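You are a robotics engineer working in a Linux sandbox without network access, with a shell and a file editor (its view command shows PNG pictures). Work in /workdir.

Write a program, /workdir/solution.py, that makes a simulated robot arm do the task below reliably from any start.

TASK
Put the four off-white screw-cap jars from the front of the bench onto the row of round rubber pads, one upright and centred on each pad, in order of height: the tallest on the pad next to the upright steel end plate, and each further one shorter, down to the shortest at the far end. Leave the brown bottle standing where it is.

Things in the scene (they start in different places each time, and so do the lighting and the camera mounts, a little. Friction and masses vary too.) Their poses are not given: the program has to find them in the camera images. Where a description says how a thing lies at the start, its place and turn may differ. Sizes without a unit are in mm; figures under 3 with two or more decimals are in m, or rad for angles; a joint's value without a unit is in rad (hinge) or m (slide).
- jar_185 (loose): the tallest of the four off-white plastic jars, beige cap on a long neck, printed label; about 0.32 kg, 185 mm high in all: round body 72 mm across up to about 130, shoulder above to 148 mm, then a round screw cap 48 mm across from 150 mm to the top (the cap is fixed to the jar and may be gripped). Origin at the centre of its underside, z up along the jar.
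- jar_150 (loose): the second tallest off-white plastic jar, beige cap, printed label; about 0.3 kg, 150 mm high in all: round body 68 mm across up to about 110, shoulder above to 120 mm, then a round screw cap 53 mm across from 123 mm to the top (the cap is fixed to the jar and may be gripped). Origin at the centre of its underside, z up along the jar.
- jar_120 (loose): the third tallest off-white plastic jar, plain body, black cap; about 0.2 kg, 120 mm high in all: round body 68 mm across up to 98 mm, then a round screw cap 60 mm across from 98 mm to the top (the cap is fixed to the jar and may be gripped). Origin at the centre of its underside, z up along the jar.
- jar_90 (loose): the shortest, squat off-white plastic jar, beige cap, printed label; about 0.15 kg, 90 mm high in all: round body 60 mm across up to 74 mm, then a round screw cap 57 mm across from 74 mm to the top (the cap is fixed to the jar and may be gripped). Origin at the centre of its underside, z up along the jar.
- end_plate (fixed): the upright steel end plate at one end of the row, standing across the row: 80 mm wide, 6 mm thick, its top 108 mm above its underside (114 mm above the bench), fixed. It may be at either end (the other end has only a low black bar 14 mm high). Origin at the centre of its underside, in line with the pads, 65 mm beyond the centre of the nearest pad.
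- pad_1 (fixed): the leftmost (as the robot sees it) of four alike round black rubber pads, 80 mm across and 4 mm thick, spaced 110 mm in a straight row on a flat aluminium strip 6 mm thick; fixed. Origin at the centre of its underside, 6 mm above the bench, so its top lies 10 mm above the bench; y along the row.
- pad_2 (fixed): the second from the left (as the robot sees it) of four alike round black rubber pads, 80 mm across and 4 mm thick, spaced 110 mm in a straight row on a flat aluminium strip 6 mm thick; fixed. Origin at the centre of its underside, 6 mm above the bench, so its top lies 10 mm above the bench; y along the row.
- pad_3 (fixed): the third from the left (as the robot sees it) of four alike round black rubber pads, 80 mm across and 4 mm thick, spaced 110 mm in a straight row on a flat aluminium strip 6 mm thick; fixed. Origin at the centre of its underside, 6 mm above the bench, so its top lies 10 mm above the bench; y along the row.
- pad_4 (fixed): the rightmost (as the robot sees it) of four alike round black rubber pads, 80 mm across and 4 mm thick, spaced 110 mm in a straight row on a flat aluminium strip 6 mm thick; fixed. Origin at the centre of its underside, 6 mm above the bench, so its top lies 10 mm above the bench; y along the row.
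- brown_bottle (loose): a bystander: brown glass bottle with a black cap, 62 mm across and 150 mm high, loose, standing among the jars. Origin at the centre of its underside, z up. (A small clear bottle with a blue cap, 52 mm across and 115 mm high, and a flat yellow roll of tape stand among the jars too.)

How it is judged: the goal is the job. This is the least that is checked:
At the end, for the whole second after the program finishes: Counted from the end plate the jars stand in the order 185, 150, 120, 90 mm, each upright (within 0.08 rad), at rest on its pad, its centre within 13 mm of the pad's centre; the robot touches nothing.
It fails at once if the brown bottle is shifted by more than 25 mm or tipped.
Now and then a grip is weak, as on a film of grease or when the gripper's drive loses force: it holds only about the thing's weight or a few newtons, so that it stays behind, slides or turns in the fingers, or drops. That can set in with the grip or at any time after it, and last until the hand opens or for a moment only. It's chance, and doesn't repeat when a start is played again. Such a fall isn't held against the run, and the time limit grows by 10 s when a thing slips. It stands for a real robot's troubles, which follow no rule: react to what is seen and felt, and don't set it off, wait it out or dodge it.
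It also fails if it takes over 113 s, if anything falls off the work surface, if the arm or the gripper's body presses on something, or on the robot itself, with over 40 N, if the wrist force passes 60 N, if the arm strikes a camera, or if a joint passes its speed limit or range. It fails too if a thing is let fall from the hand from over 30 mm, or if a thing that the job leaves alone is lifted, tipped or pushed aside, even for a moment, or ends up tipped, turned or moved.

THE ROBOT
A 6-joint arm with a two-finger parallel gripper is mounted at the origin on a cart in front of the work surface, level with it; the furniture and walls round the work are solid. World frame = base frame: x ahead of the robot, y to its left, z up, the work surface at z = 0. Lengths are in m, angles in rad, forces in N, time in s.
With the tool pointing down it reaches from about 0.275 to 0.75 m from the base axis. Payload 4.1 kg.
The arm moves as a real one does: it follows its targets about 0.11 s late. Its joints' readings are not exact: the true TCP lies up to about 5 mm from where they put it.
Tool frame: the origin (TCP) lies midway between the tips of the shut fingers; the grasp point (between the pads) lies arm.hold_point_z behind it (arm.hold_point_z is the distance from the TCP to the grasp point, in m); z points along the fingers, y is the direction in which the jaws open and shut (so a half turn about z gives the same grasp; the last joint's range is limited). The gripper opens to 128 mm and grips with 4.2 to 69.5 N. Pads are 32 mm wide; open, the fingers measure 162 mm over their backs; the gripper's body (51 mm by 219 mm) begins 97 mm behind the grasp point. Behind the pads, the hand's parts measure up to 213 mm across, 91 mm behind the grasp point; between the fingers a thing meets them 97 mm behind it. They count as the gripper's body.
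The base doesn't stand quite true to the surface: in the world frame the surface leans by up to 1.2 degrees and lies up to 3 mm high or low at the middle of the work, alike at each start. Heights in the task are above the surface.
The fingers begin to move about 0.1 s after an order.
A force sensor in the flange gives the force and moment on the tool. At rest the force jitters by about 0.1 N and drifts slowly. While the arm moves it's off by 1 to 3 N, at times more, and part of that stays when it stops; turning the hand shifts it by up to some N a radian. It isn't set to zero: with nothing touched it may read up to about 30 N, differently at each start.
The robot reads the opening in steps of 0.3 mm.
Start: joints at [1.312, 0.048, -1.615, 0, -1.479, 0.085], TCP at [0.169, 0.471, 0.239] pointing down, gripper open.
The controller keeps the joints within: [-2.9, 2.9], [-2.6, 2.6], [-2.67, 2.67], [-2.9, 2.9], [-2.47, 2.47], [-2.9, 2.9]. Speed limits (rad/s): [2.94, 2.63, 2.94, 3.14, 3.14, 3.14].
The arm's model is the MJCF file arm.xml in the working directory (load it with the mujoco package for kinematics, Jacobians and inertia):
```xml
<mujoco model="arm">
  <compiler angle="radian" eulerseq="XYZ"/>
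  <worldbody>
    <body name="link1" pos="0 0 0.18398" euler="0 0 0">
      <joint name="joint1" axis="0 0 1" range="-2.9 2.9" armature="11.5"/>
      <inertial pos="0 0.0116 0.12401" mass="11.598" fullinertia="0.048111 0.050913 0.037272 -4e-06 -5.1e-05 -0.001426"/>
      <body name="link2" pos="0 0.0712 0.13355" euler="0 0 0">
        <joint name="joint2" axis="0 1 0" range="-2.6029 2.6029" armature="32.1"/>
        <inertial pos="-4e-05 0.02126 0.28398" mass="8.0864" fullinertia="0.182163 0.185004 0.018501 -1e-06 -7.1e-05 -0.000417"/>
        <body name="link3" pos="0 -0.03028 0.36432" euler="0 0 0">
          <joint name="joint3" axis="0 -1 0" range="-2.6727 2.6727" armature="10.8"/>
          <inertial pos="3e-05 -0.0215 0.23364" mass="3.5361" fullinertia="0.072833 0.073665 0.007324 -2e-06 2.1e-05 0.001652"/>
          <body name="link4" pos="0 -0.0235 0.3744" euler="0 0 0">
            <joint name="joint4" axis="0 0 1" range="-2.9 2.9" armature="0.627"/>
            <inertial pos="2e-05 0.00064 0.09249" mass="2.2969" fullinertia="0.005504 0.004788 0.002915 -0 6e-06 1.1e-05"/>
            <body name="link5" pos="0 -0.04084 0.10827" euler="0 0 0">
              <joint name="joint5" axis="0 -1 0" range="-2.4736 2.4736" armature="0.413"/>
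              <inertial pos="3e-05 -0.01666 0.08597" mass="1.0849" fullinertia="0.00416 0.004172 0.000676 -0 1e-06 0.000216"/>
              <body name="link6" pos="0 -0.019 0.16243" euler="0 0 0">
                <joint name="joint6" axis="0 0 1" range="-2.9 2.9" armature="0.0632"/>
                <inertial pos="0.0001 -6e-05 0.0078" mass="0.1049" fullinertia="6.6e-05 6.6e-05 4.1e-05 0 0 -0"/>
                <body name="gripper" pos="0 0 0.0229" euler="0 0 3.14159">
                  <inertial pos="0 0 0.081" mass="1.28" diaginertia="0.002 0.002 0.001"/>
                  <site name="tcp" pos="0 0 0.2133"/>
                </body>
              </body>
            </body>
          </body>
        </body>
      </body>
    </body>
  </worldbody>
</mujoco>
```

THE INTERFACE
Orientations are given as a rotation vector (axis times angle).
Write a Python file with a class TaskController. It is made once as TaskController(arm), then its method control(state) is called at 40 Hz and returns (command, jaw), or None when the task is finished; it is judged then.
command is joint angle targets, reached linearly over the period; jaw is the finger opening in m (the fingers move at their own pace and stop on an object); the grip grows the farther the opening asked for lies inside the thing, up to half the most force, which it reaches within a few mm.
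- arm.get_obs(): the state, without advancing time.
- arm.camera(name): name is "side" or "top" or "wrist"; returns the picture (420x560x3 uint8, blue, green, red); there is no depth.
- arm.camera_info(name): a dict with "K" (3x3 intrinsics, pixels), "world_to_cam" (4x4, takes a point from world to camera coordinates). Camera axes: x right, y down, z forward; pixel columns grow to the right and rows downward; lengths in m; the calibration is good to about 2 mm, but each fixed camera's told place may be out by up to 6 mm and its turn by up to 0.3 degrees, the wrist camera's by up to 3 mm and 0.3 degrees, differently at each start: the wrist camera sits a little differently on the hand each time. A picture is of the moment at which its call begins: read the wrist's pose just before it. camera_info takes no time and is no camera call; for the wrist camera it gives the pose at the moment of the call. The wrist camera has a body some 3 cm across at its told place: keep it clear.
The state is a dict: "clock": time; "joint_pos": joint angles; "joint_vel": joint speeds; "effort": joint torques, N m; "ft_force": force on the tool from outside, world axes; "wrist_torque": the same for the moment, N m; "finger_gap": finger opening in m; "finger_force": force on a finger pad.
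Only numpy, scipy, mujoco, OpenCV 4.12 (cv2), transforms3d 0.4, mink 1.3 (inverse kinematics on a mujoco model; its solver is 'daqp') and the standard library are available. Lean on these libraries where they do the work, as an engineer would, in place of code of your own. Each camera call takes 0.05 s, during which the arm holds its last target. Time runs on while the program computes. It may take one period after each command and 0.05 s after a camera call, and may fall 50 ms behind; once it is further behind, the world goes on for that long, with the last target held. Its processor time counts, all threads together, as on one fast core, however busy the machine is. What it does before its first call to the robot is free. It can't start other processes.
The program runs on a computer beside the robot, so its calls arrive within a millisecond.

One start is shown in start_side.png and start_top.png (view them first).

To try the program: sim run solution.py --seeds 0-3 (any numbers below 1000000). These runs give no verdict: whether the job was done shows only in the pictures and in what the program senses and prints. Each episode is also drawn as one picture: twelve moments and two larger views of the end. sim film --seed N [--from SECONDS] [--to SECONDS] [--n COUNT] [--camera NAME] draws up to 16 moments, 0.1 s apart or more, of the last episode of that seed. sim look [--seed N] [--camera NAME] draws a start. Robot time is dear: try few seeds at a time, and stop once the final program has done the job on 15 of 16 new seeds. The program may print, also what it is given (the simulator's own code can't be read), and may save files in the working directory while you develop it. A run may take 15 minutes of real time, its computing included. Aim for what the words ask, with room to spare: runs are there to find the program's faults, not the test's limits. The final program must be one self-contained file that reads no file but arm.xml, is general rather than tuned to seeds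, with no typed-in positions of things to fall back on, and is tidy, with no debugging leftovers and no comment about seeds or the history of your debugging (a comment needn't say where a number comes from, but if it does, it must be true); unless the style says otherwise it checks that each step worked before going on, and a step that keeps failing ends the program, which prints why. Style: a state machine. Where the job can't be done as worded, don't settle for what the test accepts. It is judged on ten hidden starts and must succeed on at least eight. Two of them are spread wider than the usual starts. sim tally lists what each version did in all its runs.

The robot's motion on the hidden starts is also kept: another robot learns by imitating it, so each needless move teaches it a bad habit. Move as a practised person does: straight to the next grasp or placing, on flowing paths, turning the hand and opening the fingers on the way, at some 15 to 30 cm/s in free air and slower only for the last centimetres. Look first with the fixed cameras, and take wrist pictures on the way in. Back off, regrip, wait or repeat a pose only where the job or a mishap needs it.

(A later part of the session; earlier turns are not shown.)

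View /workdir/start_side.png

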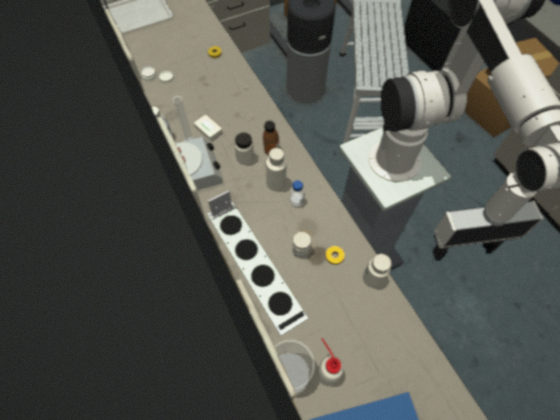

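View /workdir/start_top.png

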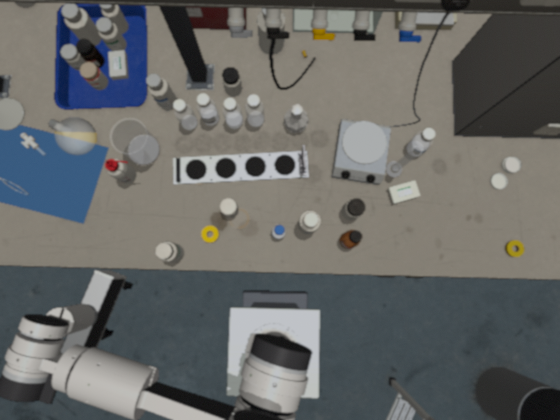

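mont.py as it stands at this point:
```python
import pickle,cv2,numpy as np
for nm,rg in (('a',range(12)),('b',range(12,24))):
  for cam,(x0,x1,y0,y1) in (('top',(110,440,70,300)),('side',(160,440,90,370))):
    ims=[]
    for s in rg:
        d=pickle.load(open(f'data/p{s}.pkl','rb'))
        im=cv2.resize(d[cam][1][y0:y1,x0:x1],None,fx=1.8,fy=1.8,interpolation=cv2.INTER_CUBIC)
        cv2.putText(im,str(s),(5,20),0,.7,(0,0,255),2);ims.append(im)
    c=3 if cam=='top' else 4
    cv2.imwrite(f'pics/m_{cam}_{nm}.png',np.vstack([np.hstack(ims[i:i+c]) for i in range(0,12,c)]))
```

```bash
cd /workdir; cat > vis.py <<'E'
import itertools
from dataclasses import dataclass

import cv2
import mink
import mujoco
import numpy as np
from scipy.ndimage import gaussian_filter1d, maximum_filter1d
from scipy.optimize import least_squares
from scipy.spatial.transform import Rotation

cv2.setNumThreads(1)
UP = np.array([0.0, 0.0, 1.0])


@dataclass(frozen=True)
class Shape:
    """A round container: a body, a shoulder and a cap on one axis."""
    name: str
    height: float
    radius: float
    body_top: float
    cap_radius: float
    cap_bottom: float
    cap_colour: str


JARS = (Shape("jar_185", 0.185, 0.036, 0.130, 0.0240, 0.150, "light"),
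        Shape("jar_150", 0.150, 0.034, 0.110, 0.0265, 0.123, "light"),
        Shape("jar_120", 0.120, 0.034, 0.098, 0.0300, 0.098, "dark"),
        Shape("jar_90", 0.090, 0.030, 0.074, 0.0285, 0.074, "light"))
BROWN = Shape("brown bottle", 0.150, 0.031, 0.100, 0.018, 0.128, "dark")
CLEAR = Shape("clear bottle", 0.115, 0.026, 0.075, 0.017, 0.095, "blue")
TAPE = Shape("tape", 0.018, 0.031, 0.009, 0.031, 0.009, "yellow")
PAD_RADIUS, PAD_PITCH, PAD_TOP = 0.040, 0.110, 0.010
PAD_STATIONS = (np.arange(4) - 1.5) * PAD_PITCH
END_STATION = PAD_STATIONS[-1] + 0.065
PLATE_TOP, BAR_TOP = 0.114, 0.020
REACH = (0.24, 0.75)


def unit(v):
    return v / np.linalg.norm(v, axis=-1, keepdims=True)


def heading(angle):
    """Level unit vector(s) at the given angle from the x axis."""
    return np.stack([np.cos(angle), np.sin(angle), np.zeros_like(angle)], axis=-1)


def lattice(xs, ys, zs=(0.0,)):
    return np.stack(np.meshgrid(xs, ys, zs, indexing="ij"), axis=-1).reshape(-1, 3)


def span(half, step):
    return np.arange(-round(half / step), round(half / step) + 1) * step


class View:
    """One picture with its calibration."""

    def __init__(self, info, image):
        self.K = np.array(info["K"])
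        pose = np.linalg.inv(info["world_to_cam"])
        self.R, self.eye = pose[:3, :3], pose[:3, 3]
        self.log = cv2.GaussianBlur(np.log(image.astype(np.float32) + 12), (0, 0), 0.7)
        gx, gy = (cv2.Sobel(self.log, -1, *d, scale=1 / 8) for d in ((1, 0), (0, 1)))
        xx, yy, xy = (cv2.transform(m, np.full((1, 3), 1 / 3)) for m in (gx * gx, gy * gy, gx * gy))
        strength = xx + yy + 0.015 ** 2
        self.edges = cv2.merge([(xx - yy) / strength, 2 * xy / strength])

    def project(self, points):
        p = (points - self.eye) @ (self.R @ self.K.T)
        return p[..., :2] / np.maximum(p[..., 2:], 1e-3)

    def sample(self, layer, points):
        """Values of an image layer at world points; zero outside the picture."""
        px = self.project(points).astype(np.float32).reshape(-1, 2)
        rows = np.resize(px, (len(px) // 256 + 1, 256, 2))
        values = cv2.remap(layer, rows, None, cv2.INTER_LINEAR)
        return values.reshape(-1, layer.shape[2])[:len(px)].reshape(*points.shape[:-1], -1)

    def brightness(self, points):
        return self.sample(self.log, points).mean(-1)

    def match(self, points, tangents, shifts):
        """How well the picture's edges run along an outline (-1 to 1), for each shift of it."""
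        t = unit(self.project(points + 1e-4 * tangents) - self.project(points))
        wanted = np.stack([t[:, 1] ** 2 - t[:, 0] ** 2, -2 * t[:, 0] * t[:, 1]], axis=-1)
        found = self.sample(self.edges, points + shifts[:, None])
        return found.reshape(len(shifts), -1) @ wanted.ravel() / len(points)


def circle(centre, radius, axis=UP, count=24):
    u = unit(np.cross(axis, [0.6, 0.0, 0.8]))
    angle = np.linspace(0, 2 * np.pi, count, endpoint=False)[:, None]
    radial = np.cos(angle) * u + np.sin(angle) * np.cross(axis, u)
    return centre + radius * radial, np.cross(axis, radial)


def outline(shape, base, axis, eye):
    """Points and tangents of the rims and flanks of a container that show from the eye."""
    drums = ((shape.radius, 0.0, shape.body_top), (shape.cap_radius, shape.cap_bottom, shape.height))
    eye_height = (eye - base) @ axis
    aside = eye - base - eye_height * axis
    parts = []
    for radius, low, high in drums:
        parts += [circle(base + h * axis, radius, axis) for h in (low, high)]
        cos = radius / np.linalg.norm(aside)
        if cos < 1:
            count = int((high - low) / 0.008 * np.linalg.norm(aside) / np.linalg.norm(eye - base))
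            along = np.linspace(low, high, count + 2)[1:-1, None] * axis
            for sin in np.sqrt(1 - cos ** 2) * np.array([-1, 1]):
                flank = radius * (cos * unit(aside) + sin * np.cross(axis, unit(aside)))
                parts.append((base + flank + along, np.tile(axis, (count, 1))))
    points, tangents = (np.vstack(p) for p in zip(*parts))
    rays = (points - base)[:, None] + unit(eye - points)[:, None] * np.arange(0.004, 0.2, 0.008)[:, None]
    h = rays @ axis
    r = np.linalg.norm(rays - h[..., None] * axis, axis=-1)
    solid = np.interp(h, [0, shape.body_top, shape.cap_bottom, shape.height],
                      [shape.radius, shape.radius, shape.cap_radius, shape.cap_radius], left=0, right=0)
    shows = ~(r < solid - 2e-4).any(axis=1)
    return points[shows], tangents[shows]


def find_row(view):
    """Pad centres in a fixed view, right to left, and how much darker than the strip the faintest is."""
    step = 0.004
    xs, ys = np.arange(0.25, 0.80, step), span(0.55, step)
    plane = lattice(xs, ys, [PAD_TOP]).reshape(len(xs), len(ys), 3)
    r = np.hypot(*np.meshgrid(span(0.052, step), span(0.052, step)))
    disc, ring = r < PAD_RADIUS - 0.003, (r > PAD_RADIUS + 0.002) & (r < PAD_RADIUS + 0.012)
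    contrast = cv2.filter2D(view.brightness(plane), -1, ring / ring.sum() - disc / disc.sum())
    best = (-np.inf,)
    for angle in np.pi / 2 + span(0.6, 0.03):
        offsets = PAD_STATIONS[:, None] * heading(angle) / step
        faintest = np.min([cv2.warpAffine(contrast, np.array([[1, 0, -dy], [0, 1, -dx]]), contrast.shape[::-1])
                           for dx, dy, _ in offsets], axis=0)
        if faintest.max() > best[0]:
            best = faintest.max(), plane.reshape(-1, 3)[faintest.argmax()], angle
    score, centre, angle = best
    shifts = lattice(span(0.006, 0.001), span(0.006, 0.001))
    fits = []
    for a in angle + span(0.03, 0.005):
        pads = centre + PAD_STATIONS[:, None] * heading(a)
        inner, outer = (np.vstack([circle(p, PAD_RADIUS + d)[0] for p in pads]) + shifts[:, None] for d in (-0.003, 0.003))
        rim = (np.exp(view.brightness(outer)) - np.exp(view.brightness(inner))).mean(axis=1)
        fits.append((rim.max(), pads + shifts[rim.argmax()]))
    return max(fits, key=lambda f: f[0])[1], score


def bar_contrast(views, centre, along):
    """How clearly a plain black bar lies across the row at this place."""
    line = centre + span(0.03, 0.005)[:, None] * np.cross(UP, along) + (BAR_TOP - PAD_TOP) * UP
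    total = 0.0
    for view in views:
        flanks = np.minimum(*(view.brightness(line + d * along) for d in (-0.017, 0.017)))
        total += np.percentile(flanks - view.brightness(line), 25)
    return total / len(views)


def has_colour(colour, tint):
    """Classify log colours (blue, green, red) taken relative to the bench's."""
    blue, green, red = tint.T
    return {"light": (green > 0.05) & (abs(red - blue) < 0.3),
            "dark": (green < -0.35) & (abs(red - blue) < 0.45),
            "blue": blue - red > 0.5,
            "yellow": (red - blue > 0.6) & (green > -0.4),
            "brown": (red - green > 0.2) & (green < -0.3)}[colour]


def fit_upright(views, shape, base, half, step):
    shifts = lattice(span(half, step), span(half, step))
    score = np.mean([v.match(*outline(shape, base, UP, v.eye), shifts) for v in views], axis=0)
    return score.max(), base + shifts[score.argmax()]


def candidates(views, benches, shape, spots):
    """The places among spots where the shape may stand, as (score, base), best first."""
    for view, bench in zip(views, benches):
        for offset in circle(shape.height * UP, 0.65 * shape.cap_radius, count=5)[0]:
            if len(spots):
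                spots = spots[has_colour(shape.cap_colour, view.sample(view.log, spots + offset) - bench)]
        break
    found = []
    while len(spots):
        near = np.linalg.norm(spots - spots[0], axis=1) < 0.05
        shifts = spots[near] - spots[0]
        score = np.mean([v.match(*outline(shape, spots[0], UP, v.eye), shifts) for v in views], axis=0)
        found.append((score.max(), spots[near][score.argmax()]))
        spots = spots[~near]
    found.sort(key=lambda f: -f[0])
    return sorted((fit_upright(views, shape, base, 0.004, 0.001) for _, base in found[:4]), key=lambda f: -f[0])
E
cat > t1.py <<'E'
from vis import *
import pickle,time
np.set_printoptions(precision=3,suppress=True,linewidth=200)
ims=[]
for s in range(24):
    d=pickle.load(open(f'data/p{s}.pkl','rb'));t0=time.process_time()
    top,side=View(*d['top']),View(*d['side'])
    p,sc=find_row(top);p2,sc2=find_row(side)
    side.eye=side.eye+(p-p2).mean(0)
    c=p.mean(0);al=unit(p[3]-p[0])
    print(s,c,al[0].round(3),round(sc,2),round(sc2,2),(p-p2)[[0,3],:2].ravel()*1e3,'bar',np.array([bar_contrast((top,side),c+k*END_STATION*al,al) for k in(-1,1)]))
    spots=lattice(np.arange(.18,.7,.004),span(.7,.004));r=np.linalg.norm(spots,axis=1)
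    u=(spots-c)@al;v=(spots-c)@np.cross(al,UP)
    spots=spots[(r>REACH[0])&(r<REACH[1])&(v<.08)&((abs(u)>.27)|(v<-.07))]
    b=[np.median(w.sample(w.log,spots),axis=0) for w in(top,side)]
    for sh in JARS+(BROWN,CLEAR,TAPE):
        cs=candidates((top,side),b,sh,spots)
        print('   ',sh.name,' '.join('%.2f%s'%(a,x[:2]) for a,x in cs))
    print(time.process_time()-t0)
E
OMP_NUM_THREADS=1 python t1.py
```

```text
0 [0.613 0.086 0.01 ] 0.105 1.12 1.12 [ 5.358 -7.835  8.642 -8.165] bar [ 0.672 -0.006]
    jar_185 0.63[0.42  0.167] 0.58[0.442 0.482] 0.34[ 0.436 -0.276] 0.16[0.252 0.568]
    jar_150 0.60[0.442 0.484] 0.54[0.419 0.17 ] 0.37[ 0.439 -0.285] 0.22[ 0.557 -0.403]
    jar_120 0.70[ 0.466 -0.121] 0.63[ 0.398 -0.193] 0.21[0.256 0.085] 0.19[0.252 0.231]
    jar_90 0.69[ 0.445 -0.295] 0.43[0.418 0.171] 0.27[ 0.573 -0.441] 0.27[0.449 0.517]
    brown bottle 0.73[ 0.4  -0.19] 0.40[ 0.463 -0.106] 0.24[ 0.616 -0.225] 0.19[0.257 0.083]
    clear bottle 0.73[0.381 0.255]
    tape 0.96[0.416 0.002]
0.393725423
1 [0.59  0.081 0.01 ] -0.085 1.12 1.06 [-5.822  8.928 -4.178  9.072] bar [0.684 0.034]
    jar_185 0.73[0.439 0.152] 0.51[ 0.474 -0.144] 0.38[ 0.486 -0.345] 0.19[ 0.556 -0.426]
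    jar_150 0.67[ 0.475 -0.145] 0.62[0.44  0.153] 0.51[ 0.489 -0.35 ] 0.22[ 0.56  -0.425]
    jar_120 0.79[0.497 0.442] 0.61[ 0.43  -0.248] 0.30[0.249 0.101] 0.23[0.245 0.188]
    jar_90 0.70[ 0.494 -0.367] 0.55[0.447 0.154] 0.50[ 0.477 -0.155] 0.34[ 0.669 -0.218]
    brown bottle 0.75[ 0.431 -0.244] 0.57[0.496 0.44 ] 0.57[0.496 0.44 ] 0.30[ 0.607 -0.217]
    clear bottle 0.68[ 0.402 -0.01 ]
    tape 0.96[0.405 0.244]
0.34751185799999995
2 [0.608 0.121 0.01 ] 0.085 1.2 1.21 [-4.822 -8.932 -3.178 -9.068] bar [ 0.672 -0.058]
    jar_185 0.64[0.501 0.172] 0.50[0.36  0.255] 0.32[ 0.384 -0.303] 0.19[ 0.557 -0.412]
    jar_150 0.66[0.358 0.256] 0.52[0.501 0.181] 0.32[ 0.386 -0.311] 0.26[ 0.571 -0.443]
    jar_120 0.68[ 0.388 -0.209] 0.63[ 0.388 -0.204] 0.33[0.352 0.178] 0.31[0.443 0.205]
    jar_90 0.70[ 0.392 -0.324] 0.46[0.509 0.195] 0.39[0.361 0.271] 0.27[ 0.576 -0.439]
    brown bottle 0.70[0.463 0.269] 0.40[ 0.387 -0.201] 0.39[ 0.388 -0.201] 0.26[0.44  0.196]
    clear bottle 0.66[ 0.477 -0.213]
    tape 0.96[ 0.433 -0.001]
0.40275390999999994
3 [0.652 0.074 0.01 ] -0.015 1.07 1.15 [-2. -4. -2. -4.] bar [0.097 0.855]
    jar_185 0.77[ 0.535 -0.005] 0.60[ 0.424 -0.258] 0.34[ 0.445 -0.099] 0.19[ 0.556 -0.416]
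    jar_150 0.75[ 0.423 -0.26 ] 0.67[ 0.534 -0.008] 0.48[ 0.453 -0.104] 0.22[ 0.564 -0.444]
    jar_120 0.85[0.389 0.406] 0.73[ 0.416 -0.007] 0.26[ 0.251 -0.012] 0.25[0.247 0.347]
    jar_90 0.75[ 0.453 -0.109] 0.55[ 0.419 -0.268] 0.45[ 0.545 -0.007] 0.29[ 0.673 -0.232]
    brown bottle 0.82[ 0.415 -0.008] 0.58[0.39  0.405] 0.26[ 0.6   -0.318] 0.26[ 0.611 -0.231]
    clear bottle 0.63[ 0.525 -0.328]
    tape 0.96[0.444 0.232]
0.43457752500000013
4 [0.644 0.082 0.01 ] 0.09 1.19 1.02 [-8.644 -1.86  -5.356 -2.14 ] bar [0.175 0.965]
    jar_185 0.76[0.538 0.19 ] 0.67[0.455 0.393] 0.33[ 0.337 -0.377] 0.17[ 0.554 -0.436]
    jar_150 0.71[0.454 0.395] 0.67[0.537 0.19 ] 0.37[ 0.343 -0.389] 0.23[ 0.559 -0.438]
    jar_120 0.87[ 0.489 -0.007] 0.26[0.248 0.088] 0.26[0.248 0.088] 0.23[ 0.247 -0.005]
    jar_90 0.78[ 0.34  -0.406] 0.48[0.551 0.214] 0.46[0.47  0.413] 0.28[ 0.667 -0.225]
    brown bottle 0.76[ 0.398 -0.215] 0.56[ 0.489 -0.005] 0.25[ 0.605 -0.224] 0.22[0.25  0.083]
    clear bottle 0.69[ 0.39  -0.016]
    tape 0.95[0.436 0.236]
0.44428196200000025
5 [0.645 0.103 0.01 ] 0.05 1.17 1.24 [-3.648 -1.926 -0.352 -2.074] bar [0.156 0.908]
    jar_185 0.73[0.503 0.296] 0.52[ 0.413 -0.391] 0.39[ 0.485 -0.062] 0.28[ 0.699 -0.239]
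    jar_150 0.65[0.504 0.296] 0.62[ 0.414 -0.395] 0.48[ 0.494 -0.061] 0.23[ 0.561 -0.435]
    jar_120 0.87[0.52  0.078] 0.61[0.409 0.256] 0.30[0.248 0.08 ] 0.29[0.248 0.08 ]
    jar_90 0.80[ 0.496 -0.066] 0.60[0.521 0.316] 0.47[ 0.417 -0.419] 0.26[ 0.568 -0.439]
    brown bottle 0.71[0.406 0.254] 0.61[0.518 0.077] 0.27[ 0.611 -0.225] 0.22[0.253 0.071]
    clear bottle 0.61[ 0.434 -0.246]
    tape 0.93[ 0.423 -0.002]
0.4367052560000002
6 [0.568 0.148 0.01 ] 0.025 0.87 1.23 [-4. -9. -4. -9.] bar [ 0.681 -0.114]
    jar_185 0.70[ 0.437 -0.036] 0.56[ 0.39  -0.455] 0.38[0.429 0.149] 0.20[ 0.563 -0.44 ]
    jar_150 0.64[ 0.392 -0.457] 0.59[ 0.431 -0.042] 0.45[0.434 0.155] 0.23[ 0.565 -0.441]
    jar_120 0.79[0.355 0.263] 0.65[0.377 0.358] 0.26[ 0.254 -0.009] 0.21[0.252 0.082]
    jar_90 0.77[0.438 0.155] 0.46[ 0.439 -0.032] 0.44[ 0.391 -0.468] 0.28[ 0.567 -0.429]
    brown bottle 0.76[0.379 0.357] 0.55[0.353 0.262] 0.54[0.356 0.264] 0.25[ 0.611 -0.23 ]
    clear bottle 0.71[0.4   0.048]
    tape 0.93[ 0.401 -0.238]
0.4277083789999998
7 [0.602 0.095 0.01 ] 0.055 1.29 1.15 [ 1.176 -1.957  2.824 -2.043] bar [ 0.677 -0.072]
    jar_185 0.78[0.475 0.028] 0.64[ 0.425 -0.203] 0.39[0.415 0.311] 0.17[ 0.565 -0.432]
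    jar_150 0.74[ 0.428 -0.205] 0.64[0.473 0.027] 0.48[0.421 0.324] 0.24[ 0.568 -0.435]
    jar_120 0.83[ 0.381 -0.321] 0.28[0.252 0.348] 0.25[ 0.254 -0.012] 0.25[0.254 0.084]
    jar_90 0.80[0.422 0.33 ] 0.53[ 0.424 -0.217] 0.50[0.487 0.038] 0.29[ 0.573 -0.429]
    brown bottle 0.73[ 0.49  -0.288] 0.52[ 0.383 -0.31 ] 0.27[ 0.616 -0.224] 0.21[0.257 0.072]
    clear bottle 0.69[0.379 0.019]
    tape 0.96[0.418 0.236]
0.46996416100000005
8 [0.646 0.073 0.01 ] -0.05 1.16 0.86 [-0.647  5.909  2.647  6.091] bar [0.654 0.114]
    jar_185 0.76[0.428 0.109] 0.57[ 0.543 -0.177] 0.36[ 0.433 -0.36 ] 0.17[ 0.56  -0.439]
    jar_150 0.76[ 0.546 -0.179] 0.64[0.431 0.11 ] 0.47[ 0.441 -0.371] 0.24[ 0.562 -0.44 ]
    jar_120 0.82[0.535 0.396] 0.82[0.536 0.4  ] 0.29[ 0.248 -0.017] 0.28[0.249 0.088]
    jar_90 0.80[ 0.441 -0.387] 0.52[0.429 0.116] 0.52[ 0.545 -0.183] 0.28[ 0.567 -0.44 ]
    brown bottle 0.73[0.447 0.27 ] 0.56[0.538 0.396] 0.55[0.536 0.396] 0.27[ 0.612 -0.228]
    clear bottle 0.70[ 0.4   -0.045]
    tape 0.94[ 0.427 -0.237]
0.3749627579999997
9 [0.672 0.081 0.01 ] -0.05 1.13 0.94 [ 2.529 -8.142  7.471 -7.858] bar [0.212 0.9  ]
    jar_185 0.67[0.533 0.376] 0.57[0.443 0.141] 0.50[ 0.487 -0.117] 0.21[ 0.549 -0.39 ]
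    jar_150 0.75[0.445 0.141] 0.52[0.54  0.379] 0.42[ 0.496 -0.115] 0.26[ 0.569 -0.439]
    jar_120 0.71[ 0.479 -0.38 ] 0.27[ 0.257 -0.019] 0.22[0.255 0.272] 0.21[0.254 0.068]
    jar_90 0.78[ 0.503 -0.125] 0.58[0.449 0.145] 0.46[0.555 0.396] 0.31[ 0.681 -0.224]
    brown bottle 0.73[0.451 0.032] 0.41[ 0.477 -0.376] 0.38[ 0.472 -0.375] 0.25[ 0.62  -0.223]
    clear bottle 0.64[ 0.443 -0.227]
    tape 0.96[0.447 0.237]
0.4686353900000002
10 [0.621 0.145 0.01 ] 0.075 0.88 0.66 [-1.646 -6.885  1.646 -7.115] bar [0.079 0.77 ]
    jar_185 0.70[0.456 0.123] 0.49[ 0.379 -0.409] 0.35[ 0.473 -0.072] 0.19[ 0.561 -0.432]
    jar_150 0.60[0.453 0.119] 0.55[ 0.382 -0.412] 0.45[ 0.48  -0.078] 0.23[ 0.567 -0.443]
    jar_120 0.80[0.45  0.346] 0.73[0.399 0.028] 0.15[ 0.251 -0.633] 0.14[ 0.247 -0.691]
    jar_90 0.82[ 0.481 -0.082] 0.48[ 0.38  -0.437] 0.46[0.466 0.125] 0.32[ 0.674 -0.223]
    brown bottle 0.73[0.397 0.023] 0.56[0.449 0.345] 0.24[ 0.612 -0.221] 0.23[ 0.6   -0.309]
    clear bottle 0.69[0.404 0.207]
    tape 0.93[ 0.413 -0.231]
0.27686593300000073
11 [0.546 0.203 0.01 ] 0.095 1.18 0.86 [-17.821   0.076 -16.179  -0.076] bar [-0.152  0.871]
    jar_185 0.71[ 0.528 -0.211] 0.48[0.35  0.257] 0.30[ 0.385 -0.358] 0.19[ 0.542 -0.403]
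    jar_150 0.63[0.347 0.259] 0.57[ 0.531 -0.213] 0.33[ 0.388 -0.369] 0.21[ 0.548 -0.406]
    jar_120 0.77[0.405 0.168] 0.57[0.428 0.343] 0.13[0.228 0.509] 0.10[0.208 0.518]
    jar_90 0.73[ 0.393 -0.382] 0.48[0.351 0.258] 0.48[ 0.533 -0.213] 0.27[ 0.561 -0.424]
    brown bottle 0.75[0.426 0.341] 0.56[0.409 0.166] 0.51[0.409 0.172] 0.14[0.216 0.484]
    clear bottle 0.68[ 0.389 -0.278]
    tape 0.96[ 0.393 -0.004]
0.23806033299999996
12 [0.533 0.126 0.01 ] 0.07 1.23 1.31 [-1.647  3.107  1.647  2.893] bar [0.159 1.012]
    jar_185 0.69[ 0.342 -0.322] 0.54[ 0.545 -0.241] 0.36[0.413 0.16 ] 0.18[ 0.56  -0.433]
    jar_150 0.66[ 0.549 -0.244] 0.54[ 0.336 -0.339] 0.43[0.419 0.168] 0.23[ 0.563 -0.433]
    jar_120 0.85[0.418 0.473] 0.28[0.248 0.08 ] 0.27[0.247 0.08 ] 0.27[0.246 0.352]
    jar_90 0.79[0.42  0.169] 0.52[ 0.548 -0.259] 0.47[ 0.332 -0.352] 0.26[ 0.569 -0.437]
    brown bottle 0.77[0.422 0.284] 0.58[0.415 0.469] 0.19[ 0.257 -0.003] 0.18[0.25  0.084]
    clear bottle 0.69[0.407 0.013]
    tape 0.93[ 0.446 -0.236]
0.40215376
13 [0.605 0.089 0.01 ] 0.05 0.96 1.12 [ 9.176  2.039 10.824  1.961] bar [ 0.664 -0.021]
    jar_185 0.76[0.437 0.117] 0.56[ 0.436 -0.166] 0.32[ 0.515 -0.325] 0.20[ 0.567 -0.436]
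    jar_150 0.73[ 0.437 -0.166] 0.63[0.434 0.113] 0.37[ 0.524 -0.337] 0.24[ 0.568 -0.437]
    jar_120 0.81[0.415 0.369] 0.73[0.451 0.009] 0.22[0.254 0.354] 0.18[0.253 0.664]
    jar_90 0.77[ 0.526 -0.349] 0.63[ 0.438 -0.176] 0.48[0.454 0.125] 0.26[ 0.575 -0.441]
    brown bottle 0.79[0.45 0.01] 0.55[0.415 0.365] 0.27[ 0.616 -0.225] 0.19[0.261 0.341]
    clear bottle 0.63[ 0.446 -0.262]
    tape 0.96[0.431 0.243]
0.3321336860000006
14 [0.646 0.102 0.01 ] -0.075 1.13 1.15 [-7.823  6.936 -6.177  7.064] bar [ 0.609 -0.004]
    jar_185 0.75[ 0.519 -0.046] 0.54[0.334 0.284] 0.28[ 0.418 -0.401] 0.24[ 0.7   -0.233]
    jar_150 0.71[0.335 0.285] 0.61[ 0.52  -0.046] 0.32[ 0.418 -0.413] 0.23[ 0.562 -0.431]
    jar_120 0.74[0.401 0.2  ] 0.70[0.43  0.026] 0.28[0.247 0.084] 0.28[0.247 0.084]
    jar_90 0.78[ 0.425 -0.431] 0.55[ 0.525 -0.051] 0.49[0.33  0.284] 0.31[ 0.673 -0.219]
    brown bottle 0.78[0.428 0.026] 0.52[0.402 0.2  ] 0.29[ 0.444 -0.372] 0.23[ 0.612 -0.219]
    clear bottle 0.67[0.484 0.301]
    tape 0.93[ 0.442 -0.232]
0.3854705360000006
15 [0.572 0.041 0.01 ] 0.095 0.86 1.12 [ 1.179 -1.924  2.821 -2.076] bar [ 0.473 -0.044]
    jar_185 0.69[ 0.41  -0.215] 0.57[0.426 0.138] 0.34[ 0.394 -0.325] 0.18[ 0.56  -0.432]
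    jar_150 0.77[0.428 0.141] 0.56[ 0.409 -0.222] 0.38[ 0.396 -0.33 ] 0.22[ 0.561 -0.431]
    jar_120 0.81[0.495 0.437] 0.73[ 0.409 -0.016] 0.29[ 0.248 -0.009] 0.29[0.244 0.344]
    jar_90 0.65[ 0.399 -0.349] 0.59[0.427 0.139] 0.44[ 0.419 -0.224] 0.28[ 0.566 -0.421]
    brown bottle 0.79[ 0.408 -0.017] 0.54[0.495 0.436] 0.20[0.247 0.341] 0.20[0.253 0.073]
    clear bottle 0.60[ 0.464 -0.291]
    tape 0.95[0.442 0.242]
0.39674859500000004
16 [0.557 0.197 0.01 ] 0.035 1.17 1.26 [-9.649 -1.951 -6.351 -2.049] bar [0.73 0.14]
    jar_185 0.70[ 0.521 -0.139] 0.62[0.423 0.079] 0.34[ 0.405 -0.42 ] 0.19[ 0.558 -0.443]
    jar_150 0.78[0.425 0.081] 0.53[ 0.521 -0.14 ] 0.43[ 0.409 -0.432] 0.23[ 0.557 -0.424]
    jar_120 0.79[0.353 0.246] 0.32[0.245 0.072] 0.30[ 0.246 -0.023] 0.30[0.248 0.08 ]
    jar_90 0.74[ 0.413 -0.449] 0.56[0.433 0.084] 0.41[ 0.533 -0.139] 0.26[ 0.565 -0.432]
    brown bottle 0.78[ 0.433 -0.012] 0.54[0.351 0.246] 0.26[ 0.61 -0.23] 0.22[0.252 0.069]
    clear bottle 0.74[0.452 0.194]
    tape 0.86[ 0.421 -0.237]
0.38947496000000026
17 [0.643 0.084 0.01 ] 0.03 0.91 1.21 [-5.825  8.023 -4.175  7.977] bar [0.157 1.043]
    jar_185 0.64[ 0.502 -0.091] 0.46[ 0.393 -0.402] 0.43[0.475 0.152] 0.20[ 0.556 -0.432]
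    jar_150 0.66[ 0.396 -0.405] 0.47[0.482 0.159] 0.46[ 0.507 -0.089] 0.25[ 0.555 -0.435]
    jar_120 0.74[0.444 0.359] 0.73[0.445 0.36 ] 0.59[0.404 0.269] 0.15[ 0.244 -0.641]
    jar_90 0.74[0.488 0.158] 0.54[ 0.396 -0.429] 0.43[ 0.515 -0.089] 0.32[ 0.667 -0.225]
    brown bottle 0.72[0.405 0.269] 0.52[0.447 0.357] 0.26[ 0.605 -0.222] 0.22[ 0.595 -0.308]
    clear bottle 0.60[ 0.409 -0.206]
    tape 0.96[0.402 0.002]
0.28946644200000016
18 [0.644 0.129 0.01 ] 0.085 1.14 1.22 [-0.822 -0.932  0.822 -1.068] bar [0.08  1.057]
    jar_185 0.70[0.527 0.162] 0.55[0.355 0.273] 0.32[ 0.425 -0.222] 0.16[ 0.542 -0.385]
    jar_150 0.72[0.354 0.275] 0.60[0.527 0.162] 0.47[ 0.431 -0.228] 0.22[ 0.564 -0.432]
    jar_120 0.77[ 0.438 -0.437] 0.29[0.248 0.087] 0.29[0.248 0.084] 0.25[ 0.251 -0.009]
    jar_90 0.75[ 0.43  -0.236] 0.54[0.357 0.288] 0.49[0.541 0.176] 0.32[ 0.674 -0.22 ]
    brown bottle 0.67[ 0.388 -0.334] 0.48[ 0.441 -0.431] 0.23[0.307 0.378] 0.23[0.308 0.378]
    clear bottle 0.73[0.436 0.23 ]
    tape 0.96[0.405 0.002]
0.4216420139999997
19 [0.593 0.087 0.01 ] 0.09 0.94 1.12 [-7.644  4.14  -4.356  3.86 ] bar [ 0.675 -0.021]
    jar_185 0.75[ 0.415 -0.181] 0.53[ 0.426 -0.326] 0.33[0.449 0.221] 0.18[ 0.566 -0.428]
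    jar_150 0.67[ 0.427 -0.329] 0.64[ 0.41  -0.188] 0.42[0.454 0.233] 0.23[ 0.567 -0.428]
    jar_120 0.82[0.573 0.403] 0.60[ 0.512 -0.26 ] 0.20[0.244 0.369] 0.17[ 0.254 -0.63 ]
    jar_90 0.76[0.455 0.236] 0.46[ 0.431 -0.348] 0.45[ 0.417 -0.198] 0.30[ 0.571 -0.421]
    brown bottle 0.74[ 0.512 -0.259] 0.57[0.576 0.399] 0.26[ 0.614 -0.216] 0.24[ 0.604 -0.303]
    clear bottle 0.68[0.375 0.189]
    tape 0.95[0.43  0.004]
0.3165367339999996
20 [0.566 0.184 0.01 ] -0.005 1.04 1.06 [-9.825 -2.006 -8.175 -1.994] bar [0.671 0.025]
    jar_185 0.68[ 0.557 -0.146] 0.46[0.443 0.074] 0.42[ 0.564 -0.144] 0.26[0.436 0.342]
    jar_150 0.62[0.443 0.075] 0.49[ 0.554 -0.153] 0.30[0.443 0.358] 0.24[ 0.56  -0.428]
    jar_120 0.75[ 0.488 -0.376] 0.68[ 0.384 -0.037] 0.36[ 0.524 -0.252] 0.27[0.472 0.137]
    jar_90 0.77[0.443 0.362] 0.57[0.441 0.072] 0.38[ 0.563 -0.158] 0.30[ 0.565 -0.428]
    brown bottle 0.76[ 0.385 -0.037] 0.42[ 0.489 -0.376] 0.33[ 0.612 -0.231] 0.26[0.402 0.007]
    clear bottle 0.66[ 0.41  -0.218]
    tape 0.95[0.427 0.228]
0.3310005450000002
21 [0.603 0.126 0.01 ] 0.085 0.85 1.06 [12.178  4.068 13.822  3.932] bar [ 0.597 -0.125]
    jar_185 0.62[ 0.464 -0.158] 0.60[0.477 0.489] 0.41[0.427 0.064] 0.21[ 0.554 -0.391]
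    jar_150 0.75[0.476 0.49 ] 0.53[ 0.459 -0.166] 0.46[0.435 0.069] 0.26[ 0.568 -0.42 ]
    jar_120 0.76[ 0.463 -0.435] 0.76[ 0.463 -0.436] 0.68[ 0.448 -0.032] 0.32[ 0.444 -0.108]
    jar_90 0.82[0.435 0.068] 0.45[0.488 0.528] 0.40[ 0.461 -0.176] 0.29[ 0.573 -0.419]
    brown bottle 0.76[ 0.447 -0.034] 0.47[ 0.462 -0.431] 0.46[ 0.463 -0.428] 0.27[ 0.431 -0.091]
    clear bottle 0.58[ 0.47  -0.268]
    tape 0.95[0.436 0.245]
0.39933715599999964
22 [0.579 0.154 0.01 ] -0.025 1.19 0.93 [ 1.351 -3.049  4.649 -2.951] bar [-0.055  0.93 ]
    jar_185 0.74[ 0.551 -0.177] 0.58[ 0.389 -0.384] 0.36[0.424 0.237] 0.21[ 0.56  -0.439]
    jar_150 0.69[ 0.391 -0.386] 0.63[ 0.551 -0.178] 0.44[0.428 0.249] 0.24[ 0.563 -0.44 ]
    jar_120 0.82[0.358 0.423] 0.26[0.249 0.079] 0.25[ 0.251 -0.019] 0.23[0.25  0.348]
    jar_90 0.80[0.428 0.255] 0.55[ 0.39 -0.41] 0.45[ 0.56  -0.184] 0.34[ 0.672 -0.23 ]
    brown bottle 0.74[0.332 0.251] 0.59[0.357 0.421] 0.59[0.357 0.421] 0.28[ 0.612 -0.228]
    clear bottle 0.68[ 0.469 -0.025]
    tape 0.94[ 0.434 -0.236]
0.427658748999999
23 [0.529 0.198 0.01 ] 0.085 1.2 1.27 [ 0.355 -2.868  3.645 -3.132] bar [ 0.599 -0.006]
    jar_185 0.77[ 0.516 -0.157] 0.46[ 0.438 -0.448] 0.39[0.397 0.14 ] 0.29[0.438 0.274]
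    jar_150 0.68[ 0.442 -0.449] 0.61[ 0.517 -0.157] 0.46[0.402 0.147] 0.34[0.433 0.044]
    jar_120 0.73[0.414 0.357] 0.09[0.22  0.512] 0.05[0.219 0.53 ]
    jar_90 0.71[0.402 0.147] 0.59[ 0.44  -0.452] 0.47[ 0.52  -0.153] 0.32[ 0.438 -0.188]
    brown bottle 0.78[ 0.404 -0.008] 0.53[0.411 0.357] 0.14[0.236 0.514] 0.13[0.232 0.516]
    clear bottle 0.79[0.416 0.244]
    tape 0.91[ 0.417 -0.241]
0.554541437000001
```

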